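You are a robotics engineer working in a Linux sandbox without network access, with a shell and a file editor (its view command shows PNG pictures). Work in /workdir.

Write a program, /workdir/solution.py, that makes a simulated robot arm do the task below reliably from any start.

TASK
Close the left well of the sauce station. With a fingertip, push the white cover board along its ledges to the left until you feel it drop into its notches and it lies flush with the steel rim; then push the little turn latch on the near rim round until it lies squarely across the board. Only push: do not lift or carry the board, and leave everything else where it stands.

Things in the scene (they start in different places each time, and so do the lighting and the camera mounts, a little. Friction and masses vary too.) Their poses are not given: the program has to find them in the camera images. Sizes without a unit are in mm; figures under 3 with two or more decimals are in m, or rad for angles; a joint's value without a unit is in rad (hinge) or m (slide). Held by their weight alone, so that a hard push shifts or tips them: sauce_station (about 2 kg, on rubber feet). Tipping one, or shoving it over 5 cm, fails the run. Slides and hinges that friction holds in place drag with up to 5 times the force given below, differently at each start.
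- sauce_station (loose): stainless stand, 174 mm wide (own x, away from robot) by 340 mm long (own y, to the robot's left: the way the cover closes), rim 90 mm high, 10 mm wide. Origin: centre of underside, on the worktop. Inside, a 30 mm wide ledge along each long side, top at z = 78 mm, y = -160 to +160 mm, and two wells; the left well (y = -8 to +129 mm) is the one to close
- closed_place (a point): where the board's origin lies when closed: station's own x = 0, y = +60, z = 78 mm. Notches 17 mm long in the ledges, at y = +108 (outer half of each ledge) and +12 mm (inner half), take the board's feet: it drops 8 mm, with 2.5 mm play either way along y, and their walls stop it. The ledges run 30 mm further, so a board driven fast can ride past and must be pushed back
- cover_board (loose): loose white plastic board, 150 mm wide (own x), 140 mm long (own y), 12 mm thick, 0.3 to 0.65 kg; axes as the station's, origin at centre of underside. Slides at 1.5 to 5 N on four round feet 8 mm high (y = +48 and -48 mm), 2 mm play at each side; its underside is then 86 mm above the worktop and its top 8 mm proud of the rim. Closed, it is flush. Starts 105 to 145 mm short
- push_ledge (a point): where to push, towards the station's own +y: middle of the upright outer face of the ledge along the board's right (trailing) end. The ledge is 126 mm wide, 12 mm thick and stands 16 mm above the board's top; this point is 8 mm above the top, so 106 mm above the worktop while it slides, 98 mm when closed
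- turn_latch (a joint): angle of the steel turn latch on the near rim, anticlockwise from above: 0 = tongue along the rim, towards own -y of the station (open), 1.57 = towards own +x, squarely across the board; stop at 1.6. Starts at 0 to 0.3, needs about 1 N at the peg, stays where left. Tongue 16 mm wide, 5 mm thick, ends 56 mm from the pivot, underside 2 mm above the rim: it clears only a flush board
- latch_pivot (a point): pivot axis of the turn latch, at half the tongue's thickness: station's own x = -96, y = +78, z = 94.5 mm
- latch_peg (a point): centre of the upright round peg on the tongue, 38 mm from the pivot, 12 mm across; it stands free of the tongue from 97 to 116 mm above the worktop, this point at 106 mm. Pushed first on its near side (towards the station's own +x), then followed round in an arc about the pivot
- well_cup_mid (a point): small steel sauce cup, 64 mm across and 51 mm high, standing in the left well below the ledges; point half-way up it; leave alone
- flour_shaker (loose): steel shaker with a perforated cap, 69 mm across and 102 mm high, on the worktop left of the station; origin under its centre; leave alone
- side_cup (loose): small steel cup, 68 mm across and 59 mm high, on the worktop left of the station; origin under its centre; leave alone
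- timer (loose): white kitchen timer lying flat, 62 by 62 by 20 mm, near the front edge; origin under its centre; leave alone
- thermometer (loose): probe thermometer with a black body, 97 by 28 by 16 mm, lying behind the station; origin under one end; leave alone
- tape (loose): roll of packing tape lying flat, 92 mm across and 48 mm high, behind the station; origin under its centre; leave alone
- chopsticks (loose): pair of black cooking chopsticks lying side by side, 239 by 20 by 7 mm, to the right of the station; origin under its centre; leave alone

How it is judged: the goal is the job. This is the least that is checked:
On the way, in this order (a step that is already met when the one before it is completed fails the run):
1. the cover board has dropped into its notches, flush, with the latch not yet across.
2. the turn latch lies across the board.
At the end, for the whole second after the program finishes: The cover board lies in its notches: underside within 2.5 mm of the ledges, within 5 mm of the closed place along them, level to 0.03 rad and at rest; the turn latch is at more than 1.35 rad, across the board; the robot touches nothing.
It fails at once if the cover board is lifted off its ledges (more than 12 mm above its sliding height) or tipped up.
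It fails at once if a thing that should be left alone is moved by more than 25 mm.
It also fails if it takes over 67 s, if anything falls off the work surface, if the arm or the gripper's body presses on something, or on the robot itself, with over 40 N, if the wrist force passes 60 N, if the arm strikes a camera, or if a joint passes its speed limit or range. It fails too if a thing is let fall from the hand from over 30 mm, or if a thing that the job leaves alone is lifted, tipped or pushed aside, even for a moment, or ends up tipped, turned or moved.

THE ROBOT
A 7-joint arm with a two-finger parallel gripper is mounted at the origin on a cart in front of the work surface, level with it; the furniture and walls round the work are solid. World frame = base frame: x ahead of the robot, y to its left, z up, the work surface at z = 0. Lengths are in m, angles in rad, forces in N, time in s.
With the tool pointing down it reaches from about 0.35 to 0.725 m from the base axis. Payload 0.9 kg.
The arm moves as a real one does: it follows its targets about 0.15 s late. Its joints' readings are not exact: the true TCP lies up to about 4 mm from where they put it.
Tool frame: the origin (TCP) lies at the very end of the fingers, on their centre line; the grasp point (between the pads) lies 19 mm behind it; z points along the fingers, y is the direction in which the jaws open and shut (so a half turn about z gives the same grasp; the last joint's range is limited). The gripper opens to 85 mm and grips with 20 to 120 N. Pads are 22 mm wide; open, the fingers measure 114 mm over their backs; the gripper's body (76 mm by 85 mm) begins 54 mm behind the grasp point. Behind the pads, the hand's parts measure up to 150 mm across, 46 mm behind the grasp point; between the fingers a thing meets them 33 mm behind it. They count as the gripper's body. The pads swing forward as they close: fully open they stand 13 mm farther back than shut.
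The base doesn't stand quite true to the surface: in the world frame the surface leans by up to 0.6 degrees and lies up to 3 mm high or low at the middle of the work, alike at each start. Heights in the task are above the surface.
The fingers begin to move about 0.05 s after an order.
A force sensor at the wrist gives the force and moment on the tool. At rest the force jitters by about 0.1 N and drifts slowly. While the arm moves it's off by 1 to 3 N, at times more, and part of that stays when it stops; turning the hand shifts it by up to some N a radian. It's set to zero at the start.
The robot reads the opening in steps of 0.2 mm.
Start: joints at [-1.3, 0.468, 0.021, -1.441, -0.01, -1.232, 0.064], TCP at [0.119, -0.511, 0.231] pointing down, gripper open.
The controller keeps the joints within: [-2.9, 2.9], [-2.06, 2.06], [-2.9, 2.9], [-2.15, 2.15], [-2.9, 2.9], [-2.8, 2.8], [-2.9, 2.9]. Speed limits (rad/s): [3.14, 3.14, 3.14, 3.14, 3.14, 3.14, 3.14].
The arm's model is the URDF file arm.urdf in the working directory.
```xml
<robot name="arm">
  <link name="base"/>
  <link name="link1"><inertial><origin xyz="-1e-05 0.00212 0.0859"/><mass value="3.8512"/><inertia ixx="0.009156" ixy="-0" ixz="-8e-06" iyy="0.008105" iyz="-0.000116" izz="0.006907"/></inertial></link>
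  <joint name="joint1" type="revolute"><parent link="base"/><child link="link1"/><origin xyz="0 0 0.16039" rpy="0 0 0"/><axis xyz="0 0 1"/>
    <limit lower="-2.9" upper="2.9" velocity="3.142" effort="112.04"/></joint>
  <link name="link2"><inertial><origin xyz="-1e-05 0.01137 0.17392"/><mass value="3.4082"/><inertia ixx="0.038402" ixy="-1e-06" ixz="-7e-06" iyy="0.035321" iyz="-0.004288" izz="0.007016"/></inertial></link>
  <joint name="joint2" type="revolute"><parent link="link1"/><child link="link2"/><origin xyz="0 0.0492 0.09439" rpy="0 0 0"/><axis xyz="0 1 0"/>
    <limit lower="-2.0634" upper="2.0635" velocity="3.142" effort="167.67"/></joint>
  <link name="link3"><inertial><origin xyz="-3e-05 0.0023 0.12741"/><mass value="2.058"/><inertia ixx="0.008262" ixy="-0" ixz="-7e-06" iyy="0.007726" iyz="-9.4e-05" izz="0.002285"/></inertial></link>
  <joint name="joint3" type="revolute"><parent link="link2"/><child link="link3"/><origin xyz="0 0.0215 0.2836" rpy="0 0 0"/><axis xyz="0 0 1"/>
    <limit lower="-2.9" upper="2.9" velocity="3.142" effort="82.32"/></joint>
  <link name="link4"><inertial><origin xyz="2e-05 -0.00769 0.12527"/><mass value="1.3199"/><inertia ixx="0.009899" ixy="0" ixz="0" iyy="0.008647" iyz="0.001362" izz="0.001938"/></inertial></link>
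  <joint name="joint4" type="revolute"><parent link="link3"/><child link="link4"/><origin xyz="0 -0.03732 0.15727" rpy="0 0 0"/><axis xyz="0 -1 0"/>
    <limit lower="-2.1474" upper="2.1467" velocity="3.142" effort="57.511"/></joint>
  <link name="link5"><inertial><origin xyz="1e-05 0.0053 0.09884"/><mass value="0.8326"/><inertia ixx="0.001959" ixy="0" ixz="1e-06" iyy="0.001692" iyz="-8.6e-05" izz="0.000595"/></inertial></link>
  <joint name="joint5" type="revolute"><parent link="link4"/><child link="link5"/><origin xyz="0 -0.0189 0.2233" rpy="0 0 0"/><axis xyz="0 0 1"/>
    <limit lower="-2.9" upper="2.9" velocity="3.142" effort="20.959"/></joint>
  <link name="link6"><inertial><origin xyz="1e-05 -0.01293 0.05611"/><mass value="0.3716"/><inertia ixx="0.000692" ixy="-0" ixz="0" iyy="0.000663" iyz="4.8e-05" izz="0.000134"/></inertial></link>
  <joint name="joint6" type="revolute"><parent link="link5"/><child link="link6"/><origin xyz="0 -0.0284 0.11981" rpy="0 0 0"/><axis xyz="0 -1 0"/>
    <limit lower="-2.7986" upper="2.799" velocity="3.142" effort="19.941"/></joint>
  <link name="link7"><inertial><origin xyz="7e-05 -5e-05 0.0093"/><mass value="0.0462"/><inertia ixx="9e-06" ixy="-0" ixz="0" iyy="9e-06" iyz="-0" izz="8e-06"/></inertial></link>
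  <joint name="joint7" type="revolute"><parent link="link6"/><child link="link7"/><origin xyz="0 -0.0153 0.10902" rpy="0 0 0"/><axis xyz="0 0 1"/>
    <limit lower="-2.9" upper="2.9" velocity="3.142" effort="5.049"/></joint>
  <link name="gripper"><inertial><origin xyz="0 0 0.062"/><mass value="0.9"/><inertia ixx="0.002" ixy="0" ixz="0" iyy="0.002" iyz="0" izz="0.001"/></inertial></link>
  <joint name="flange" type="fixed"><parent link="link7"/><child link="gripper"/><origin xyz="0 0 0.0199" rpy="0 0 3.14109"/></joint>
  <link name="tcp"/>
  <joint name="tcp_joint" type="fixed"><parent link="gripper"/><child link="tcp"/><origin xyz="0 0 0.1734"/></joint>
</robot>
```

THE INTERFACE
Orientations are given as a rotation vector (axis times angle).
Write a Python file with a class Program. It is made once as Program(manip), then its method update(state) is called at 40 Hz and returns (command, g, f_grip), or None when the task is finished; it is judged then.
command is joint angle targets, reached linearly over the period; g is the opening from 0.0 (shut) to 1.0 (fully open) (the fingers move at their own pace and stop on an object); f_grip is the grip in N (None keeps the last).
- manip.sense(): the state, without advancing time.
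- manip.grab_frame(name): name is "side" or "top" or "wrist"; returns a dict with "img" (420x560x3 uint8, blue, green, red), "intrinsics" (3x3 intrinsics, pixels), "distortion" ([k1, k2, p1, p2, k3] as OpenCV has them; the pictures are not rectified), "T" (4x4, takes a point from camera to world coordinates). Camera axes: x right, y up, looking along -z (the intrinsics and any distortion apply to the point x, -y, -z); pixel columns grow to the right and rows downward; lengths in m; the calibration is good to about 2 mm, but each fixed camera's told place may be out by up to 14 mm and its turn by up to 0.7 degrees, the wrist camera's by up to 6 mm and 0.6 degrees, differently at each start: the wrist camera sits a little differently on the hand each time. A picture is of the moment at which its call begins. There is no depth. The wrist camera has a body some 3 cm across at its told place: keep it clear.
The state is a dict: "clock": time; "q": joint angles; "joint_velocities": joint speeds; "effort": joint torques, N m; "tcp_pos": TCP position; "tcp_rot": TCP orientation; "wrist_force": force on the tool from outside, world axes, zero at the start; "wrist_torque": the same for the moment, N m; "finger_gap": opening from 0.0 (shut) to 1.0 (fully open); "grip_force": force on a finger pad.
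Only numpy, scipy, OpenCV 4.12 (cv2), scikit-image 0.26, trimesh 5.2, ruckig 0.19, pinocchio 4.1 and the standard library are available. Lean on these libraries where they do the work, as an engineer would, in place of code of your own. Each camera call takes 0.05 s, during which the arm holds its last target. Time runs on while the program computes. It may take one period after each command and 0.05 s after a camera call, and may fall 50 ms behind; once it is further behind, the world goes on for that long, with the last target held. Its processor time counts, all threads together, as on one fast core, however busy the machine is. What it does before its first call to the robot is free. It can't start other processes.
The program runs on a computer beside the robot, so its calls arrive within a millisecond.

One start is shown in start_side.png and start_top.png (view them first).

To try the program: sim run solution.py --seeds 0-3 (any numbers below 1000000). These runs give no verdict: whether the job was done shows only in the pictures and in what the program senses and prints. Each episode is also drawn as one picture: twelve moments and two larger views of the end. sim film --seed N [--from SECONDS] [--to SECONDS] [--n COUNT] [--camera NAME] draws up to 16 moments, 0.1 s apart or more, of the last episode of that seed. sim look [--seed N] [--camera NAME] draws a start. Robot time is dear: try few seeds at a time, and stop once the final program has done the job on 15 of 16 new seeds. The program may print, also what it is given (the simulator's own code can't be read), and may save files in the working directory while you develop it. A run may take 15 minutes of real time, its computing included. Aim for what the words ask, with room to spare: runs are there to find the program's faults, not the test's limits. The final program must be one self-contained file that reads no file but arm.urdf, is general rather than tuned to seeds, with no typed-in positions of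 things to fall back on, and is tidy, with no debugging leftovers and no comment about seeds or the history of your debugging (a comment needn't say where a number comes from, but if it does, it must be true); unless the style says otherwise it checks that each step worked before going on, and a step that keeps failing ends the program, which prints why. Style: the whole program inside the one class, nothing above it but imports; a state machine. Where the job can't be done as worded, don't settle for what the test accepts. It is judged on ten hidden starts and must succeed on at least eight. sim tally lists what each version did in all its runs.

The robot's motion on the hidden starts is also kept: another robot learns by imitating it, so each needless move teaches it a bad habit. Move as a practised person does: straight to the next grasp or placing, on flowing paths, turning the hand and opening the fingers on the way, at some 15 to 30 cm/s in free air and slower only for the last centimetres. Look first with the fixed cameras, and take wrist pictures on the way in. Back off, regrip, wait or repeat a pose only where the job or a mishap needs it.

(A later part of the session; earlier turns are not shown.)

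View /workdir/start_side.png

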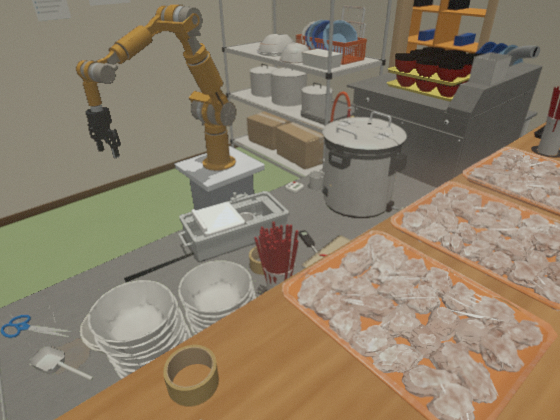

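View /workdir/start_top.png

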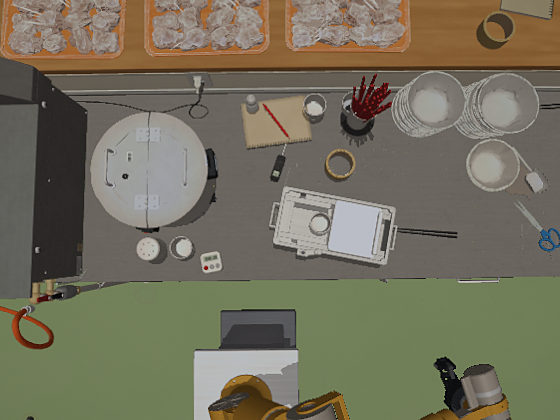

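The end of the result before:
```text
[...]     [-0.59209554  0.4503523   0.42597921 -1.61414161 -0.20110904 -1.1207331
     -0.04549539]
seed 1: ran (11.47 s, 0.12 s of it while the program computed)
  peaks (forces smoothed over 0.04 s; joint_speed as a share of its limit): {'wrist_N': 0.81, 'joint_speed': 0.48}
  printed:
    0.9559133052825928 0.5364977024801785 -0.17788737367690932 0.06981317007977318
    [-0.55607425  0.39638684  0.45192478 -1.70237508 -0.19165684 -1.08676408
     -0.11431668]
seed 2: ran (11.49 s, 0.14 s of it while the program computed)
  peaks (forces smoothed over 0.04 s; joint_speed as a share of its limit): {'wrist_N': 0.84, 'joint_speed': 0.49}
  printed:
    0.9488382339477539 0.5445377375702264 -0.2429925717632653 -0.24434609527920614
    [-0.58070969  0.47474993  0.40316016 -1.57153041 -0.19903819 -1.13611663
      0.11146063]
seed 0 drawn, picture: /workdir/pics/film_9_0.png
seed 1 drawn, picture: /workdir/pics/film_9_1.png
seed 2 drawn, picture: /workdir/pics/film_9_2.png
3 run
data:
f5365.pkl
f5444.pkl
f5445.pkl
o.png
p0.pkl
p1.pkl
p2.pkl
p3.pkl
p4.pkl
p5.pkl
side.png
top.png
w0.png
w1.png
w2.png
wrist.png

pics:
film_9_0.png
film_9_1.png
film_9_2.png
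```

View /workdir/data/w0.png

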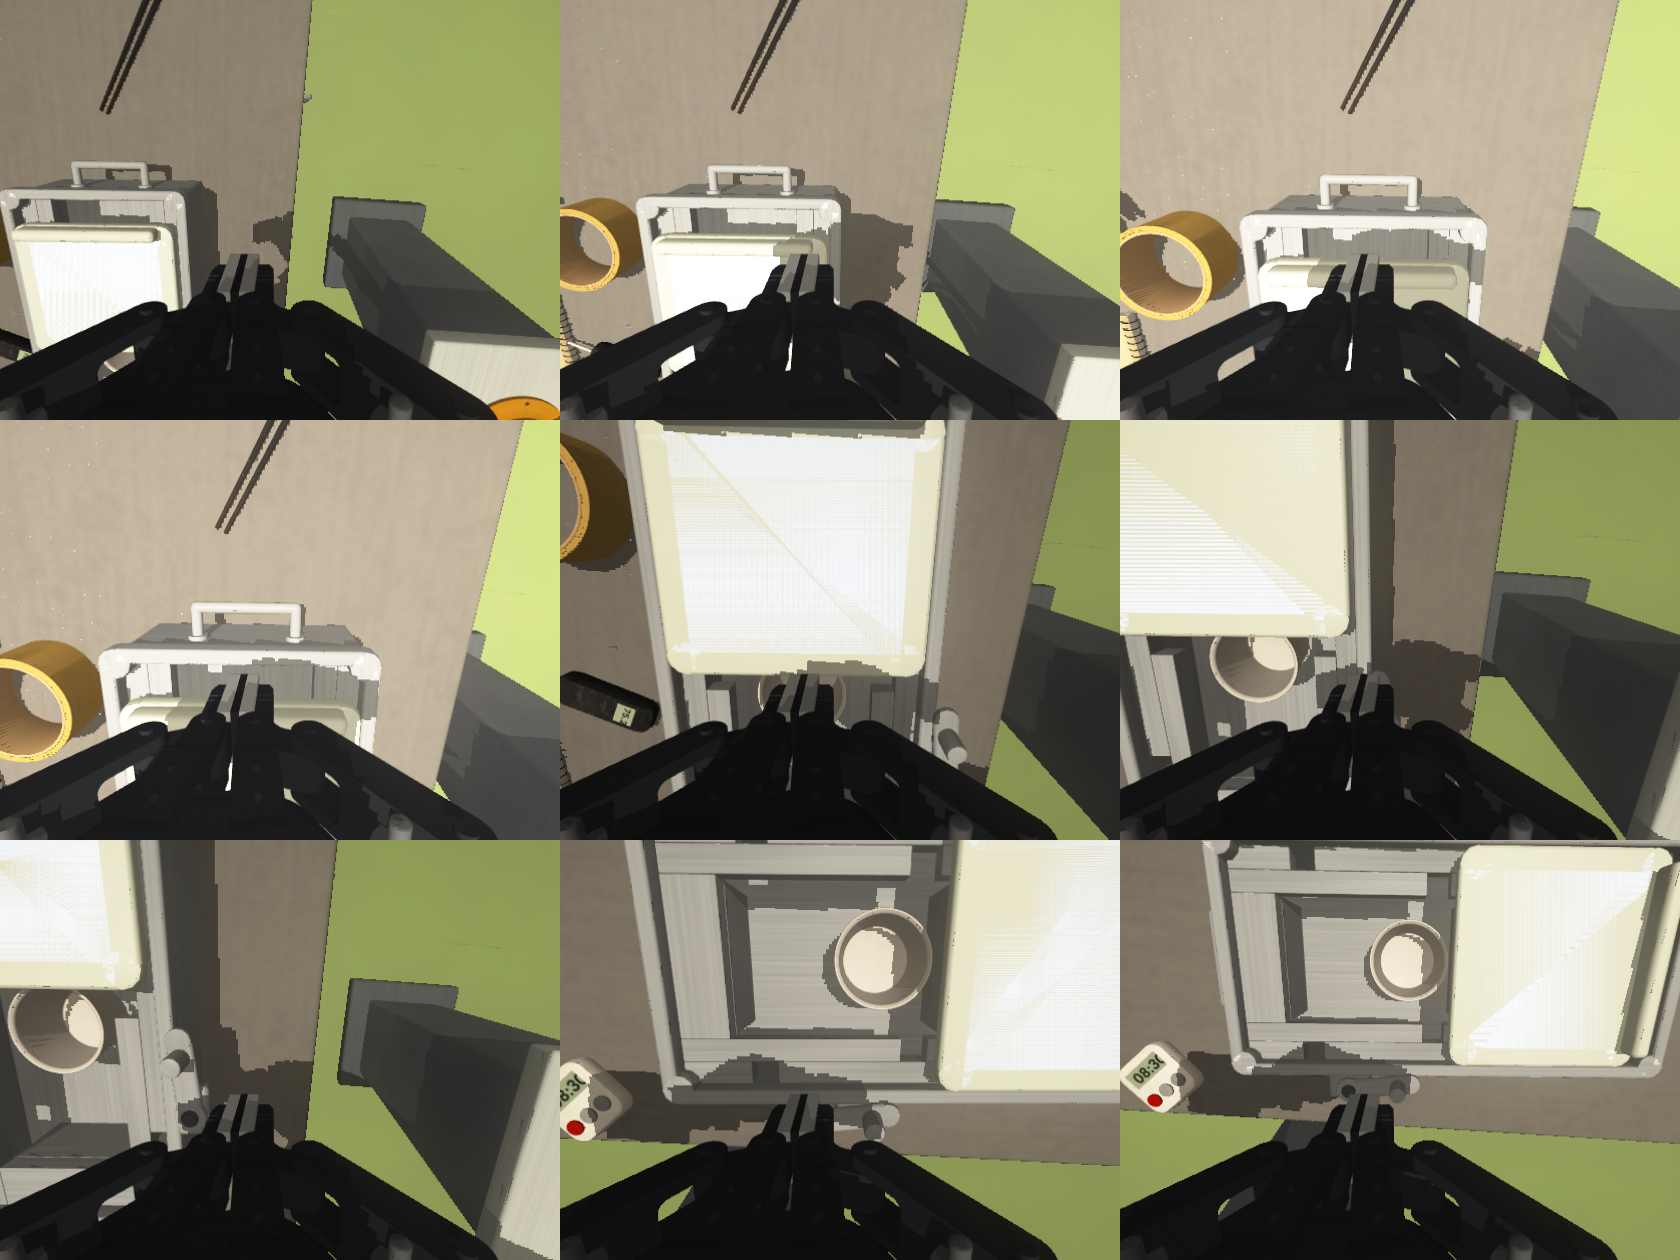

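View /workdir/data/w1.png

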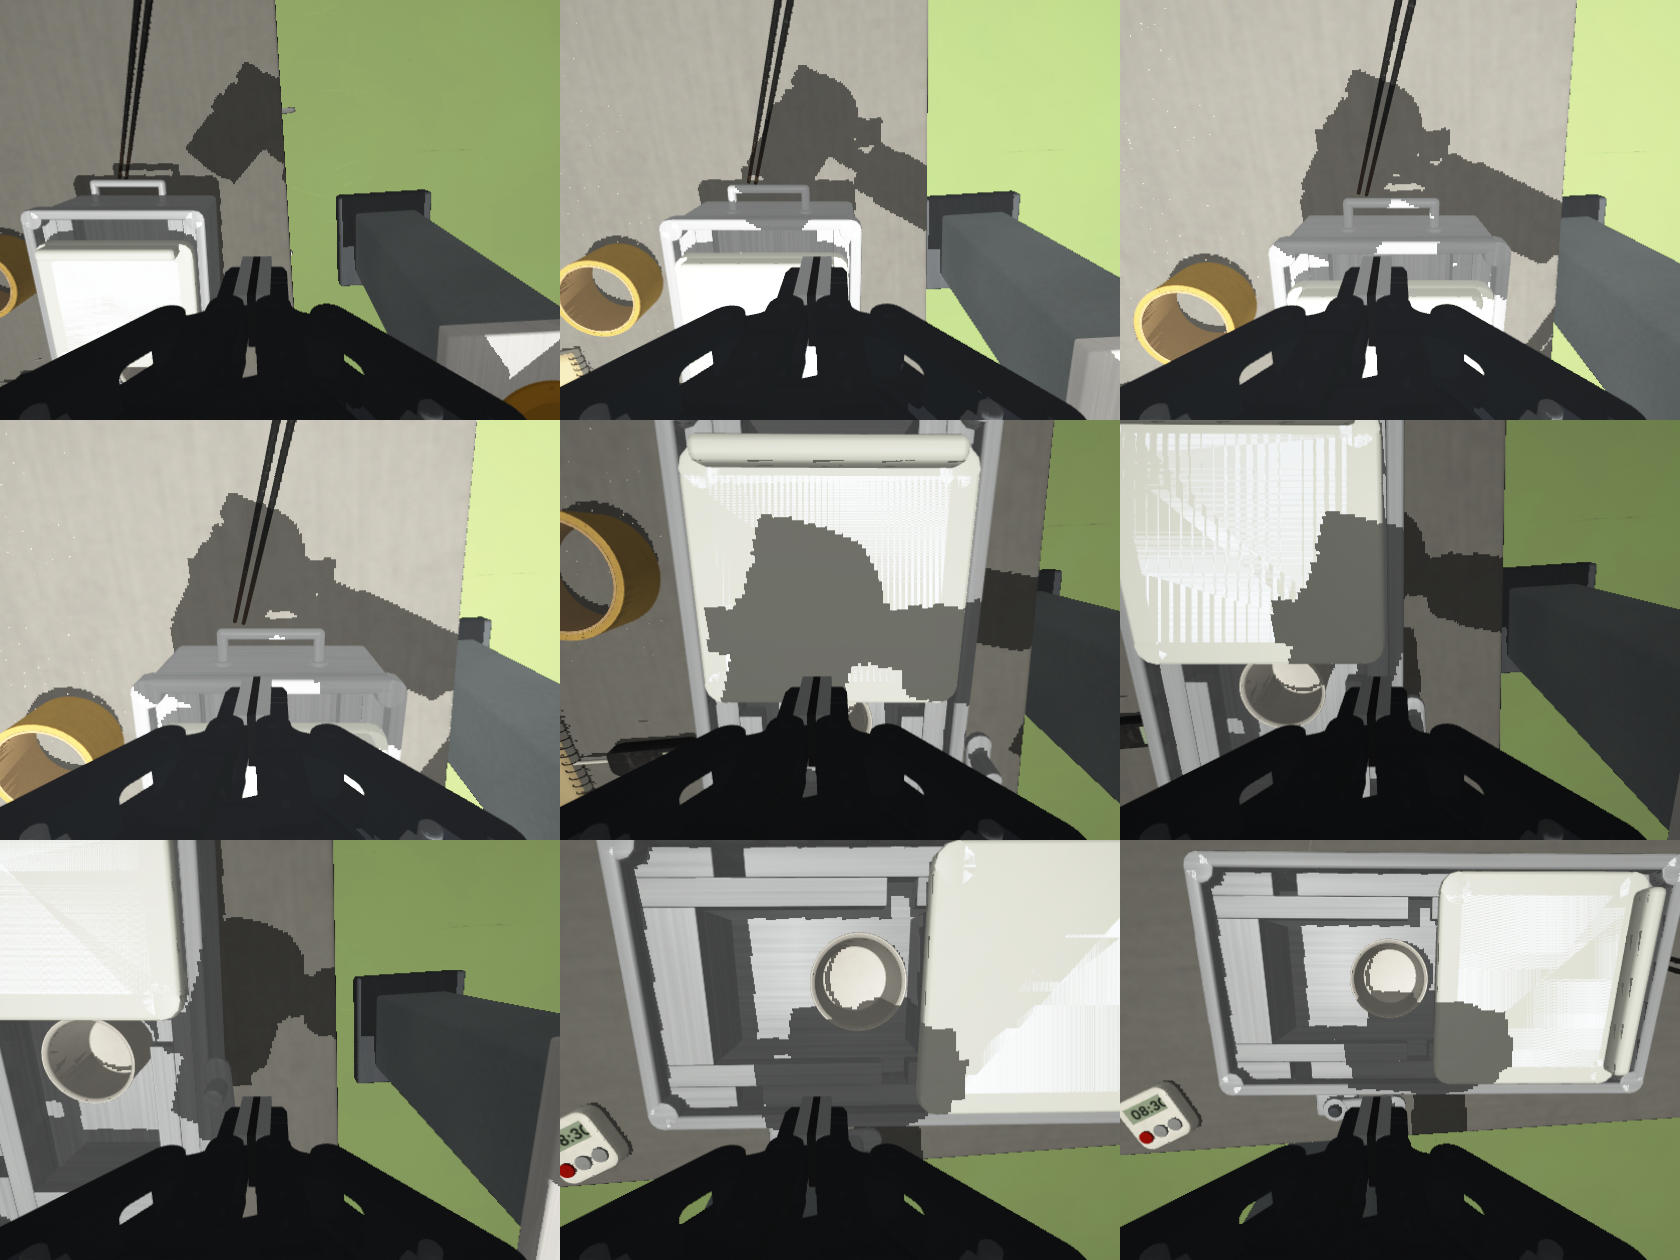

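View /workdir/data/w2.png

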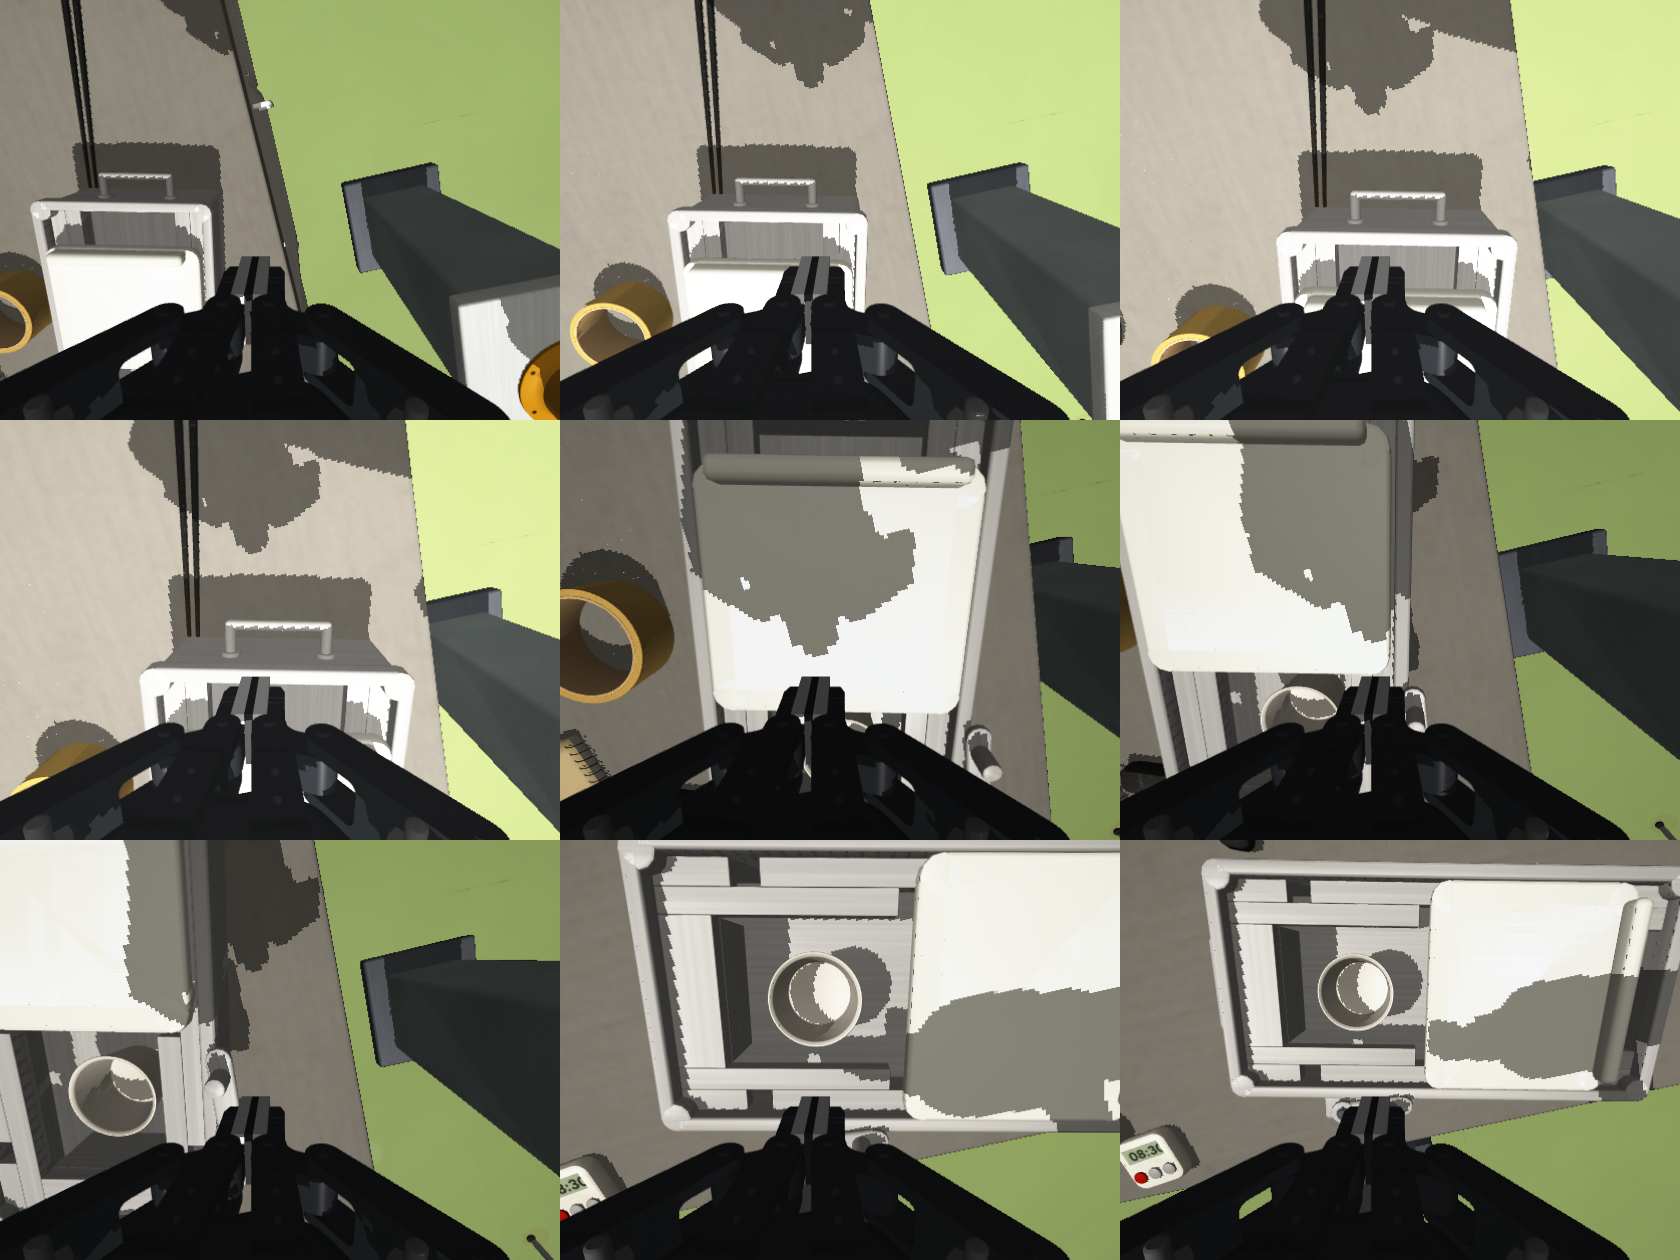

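```bash
cd /workdir; cat > v3.py <<'E'
import pickle,glob,cv2,numpy as np
F=[pickle.load(open(n,'rb'))['L'] for n in sorted(glob.glob('data/f*.pkl'))]
def z(k,i,x,y,w=150,h=150,g=.6): 
    im=F[k][i]['img'][y:y+h,x:x+w]; im=(255*(im/255.)**g).astype('u1'); return cv2.resize(im,(600,600),interpolation=cv2.INTER_CUBIC)
cv2.imwrite('data/z.png',np.vstack([np.hstack([z(0,7,130,170),z(2,7,170,180),z(0,5,320,250)]),np.hstack([z(0,0,50,240,g=.4),z(0,0,320,240,g=.4),z(1,6,180,220,g=.4)]),np.hstack([z(0,4,80,170),z(2,8,40,200),z(0,9,190,190)])]))
E
python3 v3.py
```

View /workdir/data/z.png

View /workdir/pics/film_9_0.png

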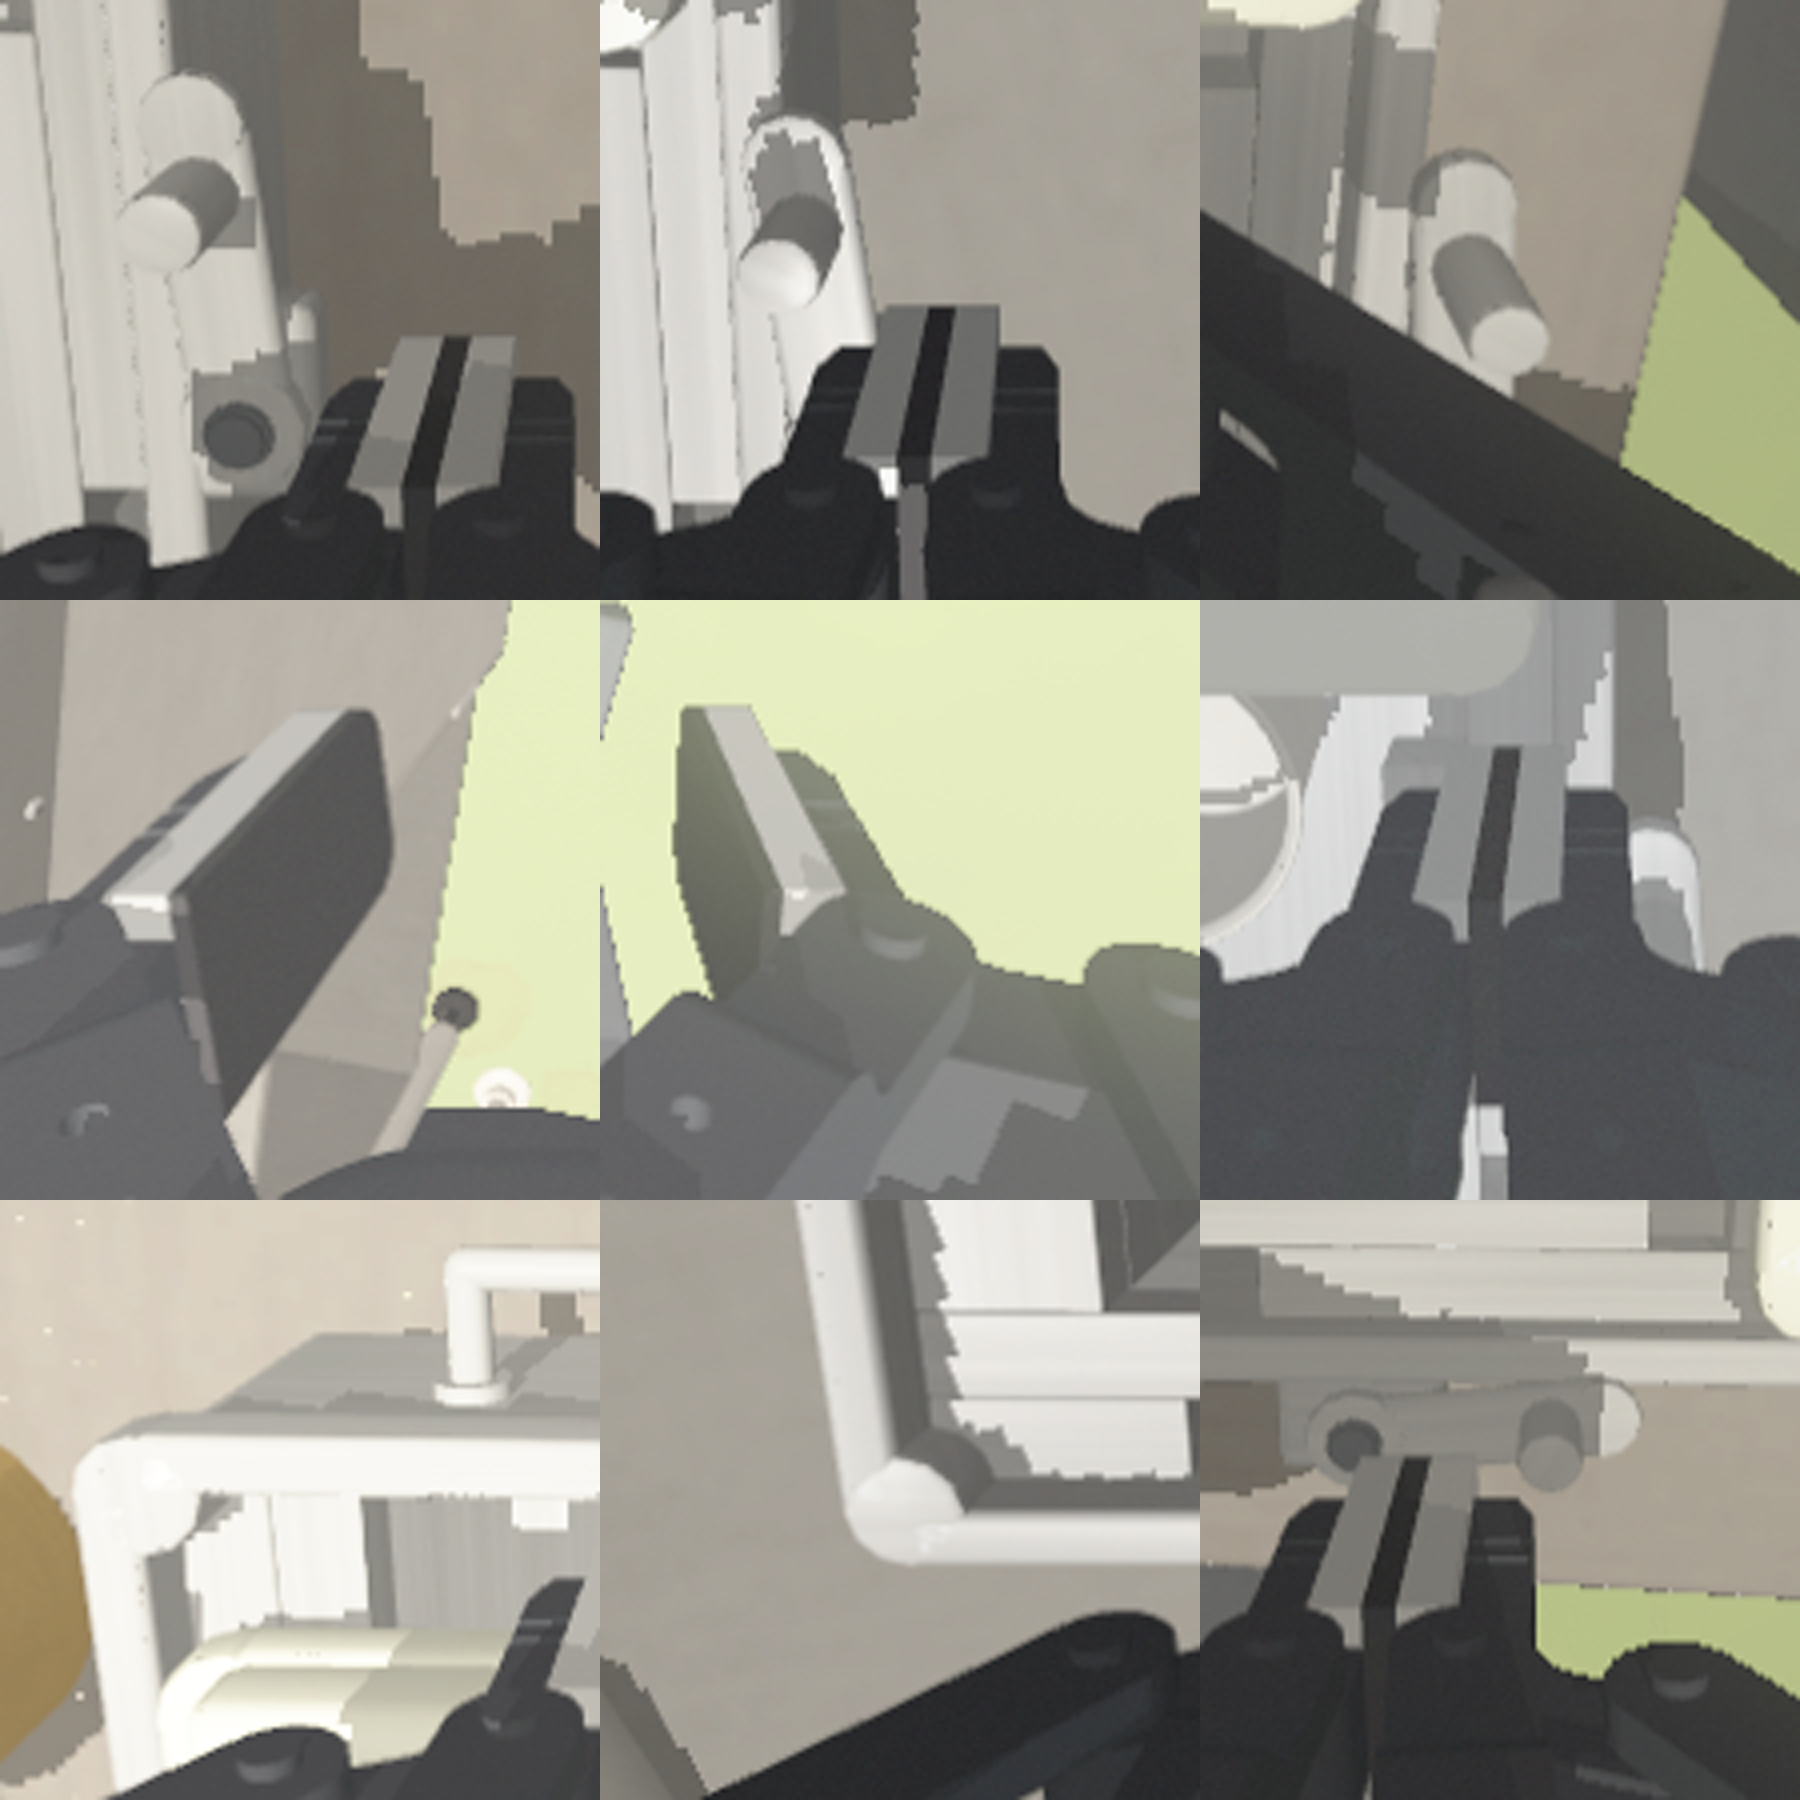

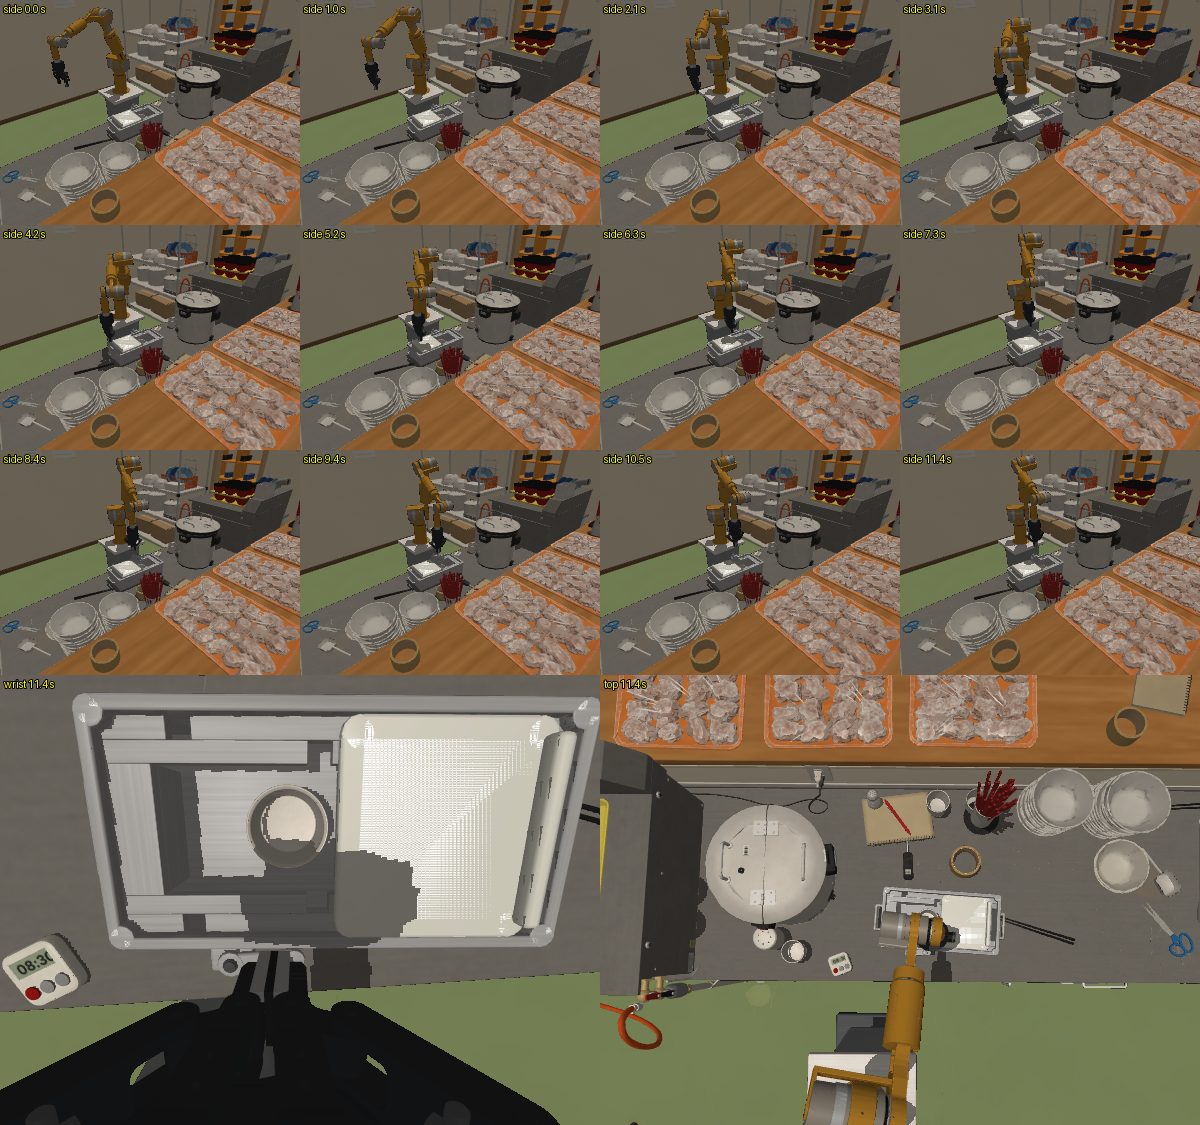

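```bash
cd /workdir; cat > fitlib.py <<'E'
import numpy as np, cv2
from scipy.spatial.transform import Rotation as R
def project(f,P):
    c=(P-f['T'][:3,3])@f['T'][:3,:3]; u=np.stack([c[...,0]/-c[...,2],c[...,1]/c[...,2]],-1)
    u=u*(1+f['distortion'][0]*(u**2).sum(-1,keepdims=True)); K=f['intrinsics']
    return u*[K[0,0],K[1,1]]+K[:2,2]
def se3(p):
    T=np.eye(4);T[:3,:3]=R.from_rotvec(p[3:6]).as_matrix();T[:3,3]=p[:3];return T
def tcp(st): return se3(np.r_[st['tcp_pos'],st['tcp_rot']])
E
cat > v4.py <<'E'
import pickle,glob
from fitlib import *
ims=[]
for k in range(6):
    d=pickle.load(open(f'data/p{k}.pkl','rb')); f=dict(d['wrist']); f['T']=np.linalg.inv(tcp(d['st']))@f['T']
    im=(255*(f['img'][240:360,70:460]/255.)**.5).astype('u1'); im=cv2.resize(im,None,fx=2.4,fy=2.4,interpolation=cv2.INTER_CUBIC)
    for s in (-1,1):
        P=np.array([[11,s*42.5,-50.5],[11,s*42.5,-13],[-11,s*42.5,-13],[-11,s*42.5,-50.5]])/1e3
        cv2.polylines(im,[((project(f,P)-[70,240]+.5)*2.4-.5).round().astype('i4')],True,(0,0,255))
    ims.append(im)
print(project(f,np.array([[.011,0,0],[.011,0,-.0375],[.0065,.0145,-.002]])))
cv2.imwrite('data/o.png',np.vstack([np.hstack(ims[i:i+2]) for i in (0,2,4)]))
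E
python3 v4.py
```

View /workdir/data/o.png

```text
[[256.28072613 244.62566062]
 [248.77283192 284.41231175]
 [286.78338968 255.11729233]]
```

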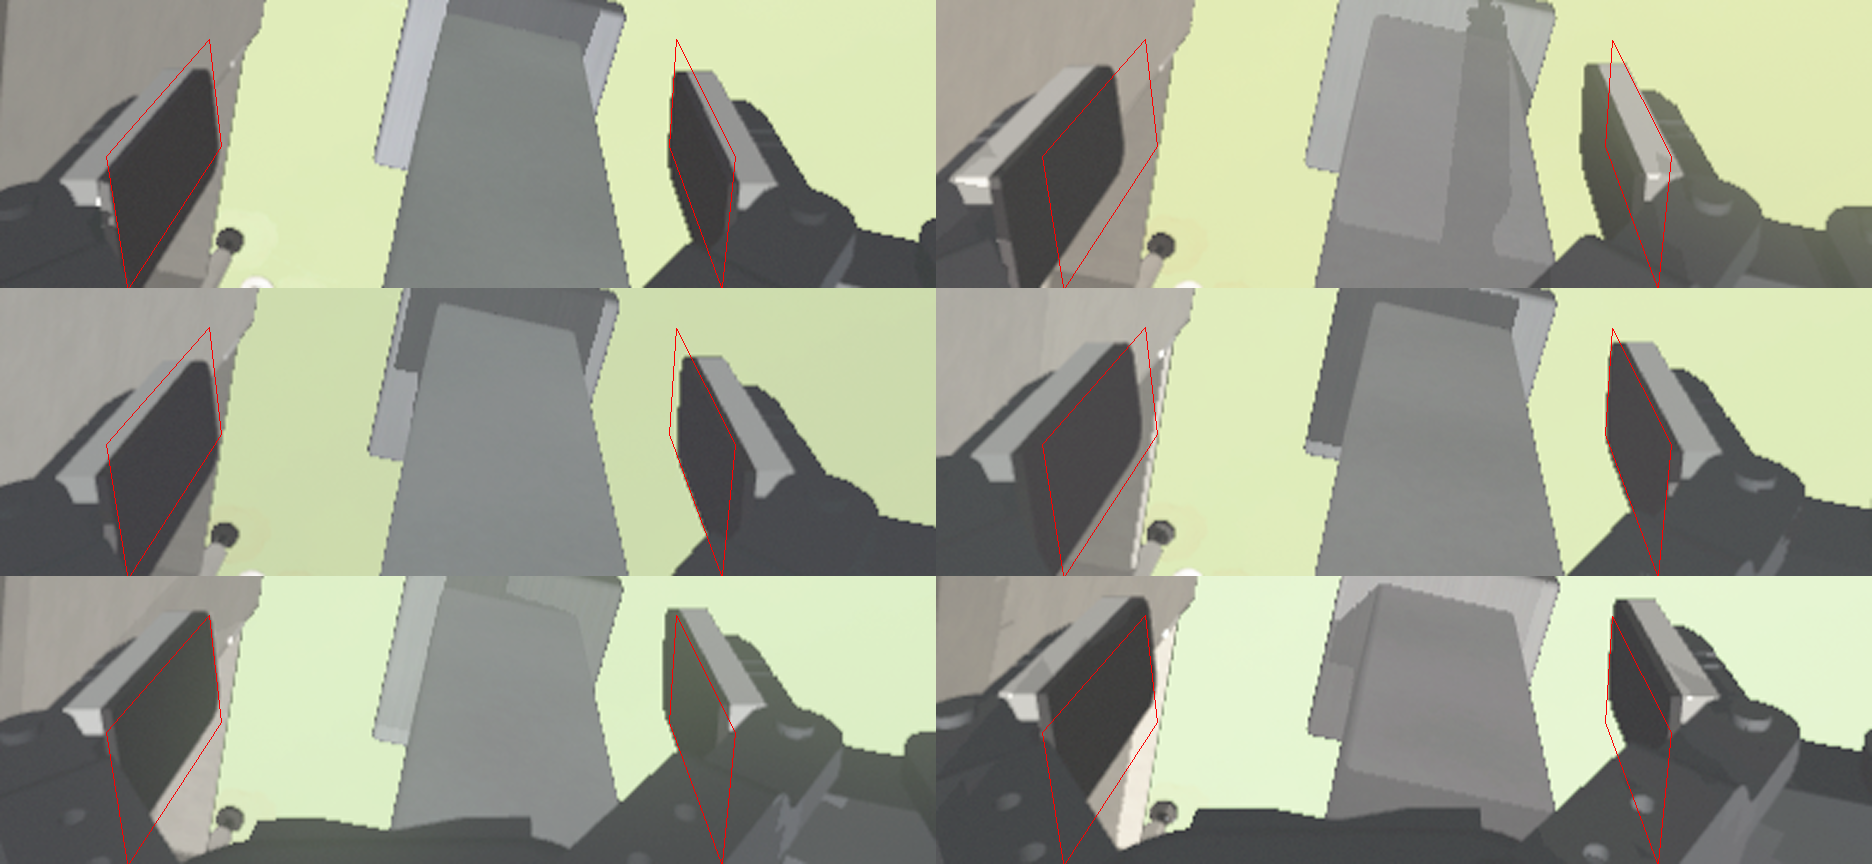

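```bash
cd /workdir; cat >> fitlib.py <<'E'
def sample(rows, step):
    out=[]
    for k,(a,b,o,r,pol) in enumerate(rows):
        a,b=np.array(a,float),np.array(b,float); L=np.linalg.norm(b-a); n=max(2,int(round(L/step)))
        for t in (np.arange(n)+.5)/n: out.append([*(a+t*(b-a))/1e3,*(b-a)/L,*o,r/1e3,pol,k])
    return np.array(out)
def trace(f,parts):
    P,D,O,r=[],[],[],[]
    for E,T in parts:
        P.append(E[:,:3]@T[:3,:3].T+T[:3,3]);D.append(E[:,3:6]@T[:3,:3].T);O.append(E[:,6:9]@T[:3,:3].T);r.append(E[:,9:10])
    P,D,O,r=map(np.vstack,(P,D,O,r))
    N=np.cross(D,P-f['T'][:3,3]);N*=np.sign((N*O).sum(1,keepdims=True))/np.linalg.norm(N,axis=1,keepdims=True)
    P=P+r*N; uv=project(f,P); t=project(f,P+1e-3*D)-uv; n=np.c_[t[:,1],-t[:,0]]
    n*=np.sign((n*(project(f,P+1e-3*N)-uv)).sum(1,keepdims=True))/np.linalg.norm(n,axis=1,keepdims=True)
    return uv,n
def measure(f,model,p,free,reach):
    parts=model(p); uv,n=trace(f,parts); pol=np.concatenate([E[:,10] for E,_ in parts])[:,None]
    J=np.zeros((len(uv),len(p)))
    for k in free:
        q=p.copy();q[k]+=1e-4; J[:,k]=((trace(f,model(q))[0]-uv)*n).sum(1)/1e-4
    t=np.arange(-reach-2,reach+3); g=uv[:,None]+t[:,None]*n[:,None]; tan=(n@[[0,1],[-1,0]])[:,None]
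    I=np.mean([cv2.remap(f['log'],(g+s*tan).astype('f4'),None,cv2.INTER_LINEAR,borderValue=np.nan) for s in (-2,0,2)],0)
    d=(I[:,:-2]-I[:,2:])/2; seen=np.isfinite(d[:,reach+1]); d=np.nan_to_num(np.where(pol==0,abs(d),np.maximum(d*pol,0)))
    a,b,c=d[:,:-2],d[:,1:-1],d[:,2:]; pk=(b>a)&(b>=c)
    w=np.where(pk,b*b/(b*b+.025**2),0); off=t[2:-2]+np.where(pk,(a-c)/(2*(a-2*b+c)-1e-9),0)
    return J,w,off,seen
def search(f,model,p,axes):
    from scipy.ndimage import maximum_filter1d,gaussian_filter1d
    ks=list(axes); reach=70
    J,w,off,seen=measure(f,model,p,ks,reach)
    w=gaussian_filter1d(w,1.5,axis=1)*3.76
    G=np.stack(np.meshgrid(*axes.values()),-1).reshape(-1,len(ks))
    idx=np.clip(np.rint(J[:,ks]@G.T).astype(int)+reach,0,2*reach)
    s=np.take_along_axis(w,idx,1).sum(0); p=p.copy(); p[ks]+=G[s.argmax()]; return p
def refine(f,model,p,prior,sig):
    ks=np.flatnonzero(sig); p=p.copy()
    for tols in ((3,2.5,2,2),(1.5,1,1,1)):
        J,w,off,seen=measure(f,model,p,ks,8); J=J[:,ks]*sig[ks]; d=np.zeros(len(ks)); i=np.arange(len(w))
        for tol in tols:
            W=w*np.exp(-.5*((off-(J@d)[:,None])/tol)**2); b=W.argmax(1); W=W[i,b]; e=off[i,b]
            A=J.T*W/3**2; d=np.linalg.solve(A@J+np.eye(len(ks)),A@e+(prior-p)[ks]/sig[ks])
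        p[ks]+=d*sig[ks]
    return p,W,seen,e-J@d
def prep(f,mount=None,tip=None):
    f=dict(f); f['log']=np.log(cv2.cvtColor(f['img'].astype('f4'),cv2.COLOR_BGR2GRAY)+10)
    if mount is not None:
        f['T']=f['T'].copy(); f['T'][:3,3]+=tip[:3,:3]@mount
        u,v=project(f,tip[:3,:3]@[.011,0,0]+tip[:3,3])
        poly=np.array([(-36,-4),(36,-4),(42,40),(85,38),(330,190),(-330,190),(-105,40),(-58,42)])+[u,v]
        m=np.zeros(f['log'].shape,'u1');cv2.fillPoly(m,[poly.astype('i4')],1); f['log'][m>0]=np.nan
    return f
def draw(f,parts,W=None,s=2,g=.7):
    im=cv2.resize((255*(f['img']/255.)**g).astype('u1'),None,fx=s,fy=s,interpolation=cv2.INTER_CUBIC)
    uv,n=trace(f,parts)
    for k,u in enumerate(uv):
        if abs(u).max()<2000: cv2.circle(im,tuple(((u+.5)*s-.5).round().astype(int)),1,(0,0,255) if W is None or W[k]<.4 else (0,200,0),-1)
    return im
PADS=sample([e for s in (-1,1) for e in [((9,s*42.5,-13),(-9,s*42.5,-13),(0,-s,0),0,-1),((-11,s*42.5,-15),(-11,s*42.5,-33),(0,-s,0),0,-1),
   ((11,s*44,-15),(11,s*44,-48),(0,s,0),0,-1),((11,s*42.5,-13),(11,s*49,-13),(1,0,0),0,0),((11,s*49,-15),(11,s*49,-48),(0,s,0),0,0)]],1.5)
def mount(f,st):
    T=tcp(st); f=prep(f); model=lambda p:[(PADS,T@se3(np.r_[-p,0,0,0]))]
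    a=np.arange(-8,8.1,1)/1e3
    p=search(f,model,np.zeros(3),{0:a,1:a,2:a}); p,W,seen,e=refine(f,model,p,np.zeros(3),np.full(3,.004))
    return p,W,e,f,model
E
cat > v5.py <<'E'
import pickle,glob,time
from fitlib import *
np.set_printoptions(precision=2,suppress=True,linewidth=150)
ims=[]
for k in range(6):
    d=pickle.load(open(f'data/p{k}.pkl','rb')); t=time.time()
    p,W,e,f,model=mount(d['wrist'],d['st']); print(p*1e3,W.mean().round(2),np.array([np.median(e[PADS[:,11]==j]) for j in range(10)]),round(time.time()-t,3))
    ims.append(draw(f,model(p),W,4,.5)[4*245:4*345,4*80:4*450])
cv2.imwrite('data/o.png',np.vstack(ims[:4]))
E
python3 v5.py
```

View /workdir/data/o.png

```text
[3.94 0.48 0.23] 0.85 [ 0.35 -0.42 -0.22  0.74  0.27 -0.5  -0.16 -0.23  0.03 -0.05] 0.079
[2.02 5.11 2.39] 0.88 [-0.23 -0.26 -0.28 -1.5   0.04  0.47 -0.31 -0.06 -3.07  0.14] 0.024
[ 2.8  -0.92  3.3 ] 0.85 [-0.49 -0.23 -0.29  0.59 -0.02  0.79 -0.38 -0.11 -2.44  0.31] 0.018
[-0.78  0.88  3.88] 0.89 [-0.32 -0.21 -0.28 -0.23  0.08  0.38 -0.28 -0.07 -3.7   0.18] 0.024
[-1.36  0.97 -2.86] 0.84 [ 0.03 -0.17 -0.18 -0.15  0.07  0.78 -0.29 -0.01 -2.44  0.15] 0.024
[-4.63 -0.17 -1.13] 0.84 [ 0.36 -0.58 -0.21 -1.96  0.31 -0.21 -0.27 -0.12 -3.6   0.02] 0.031
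```

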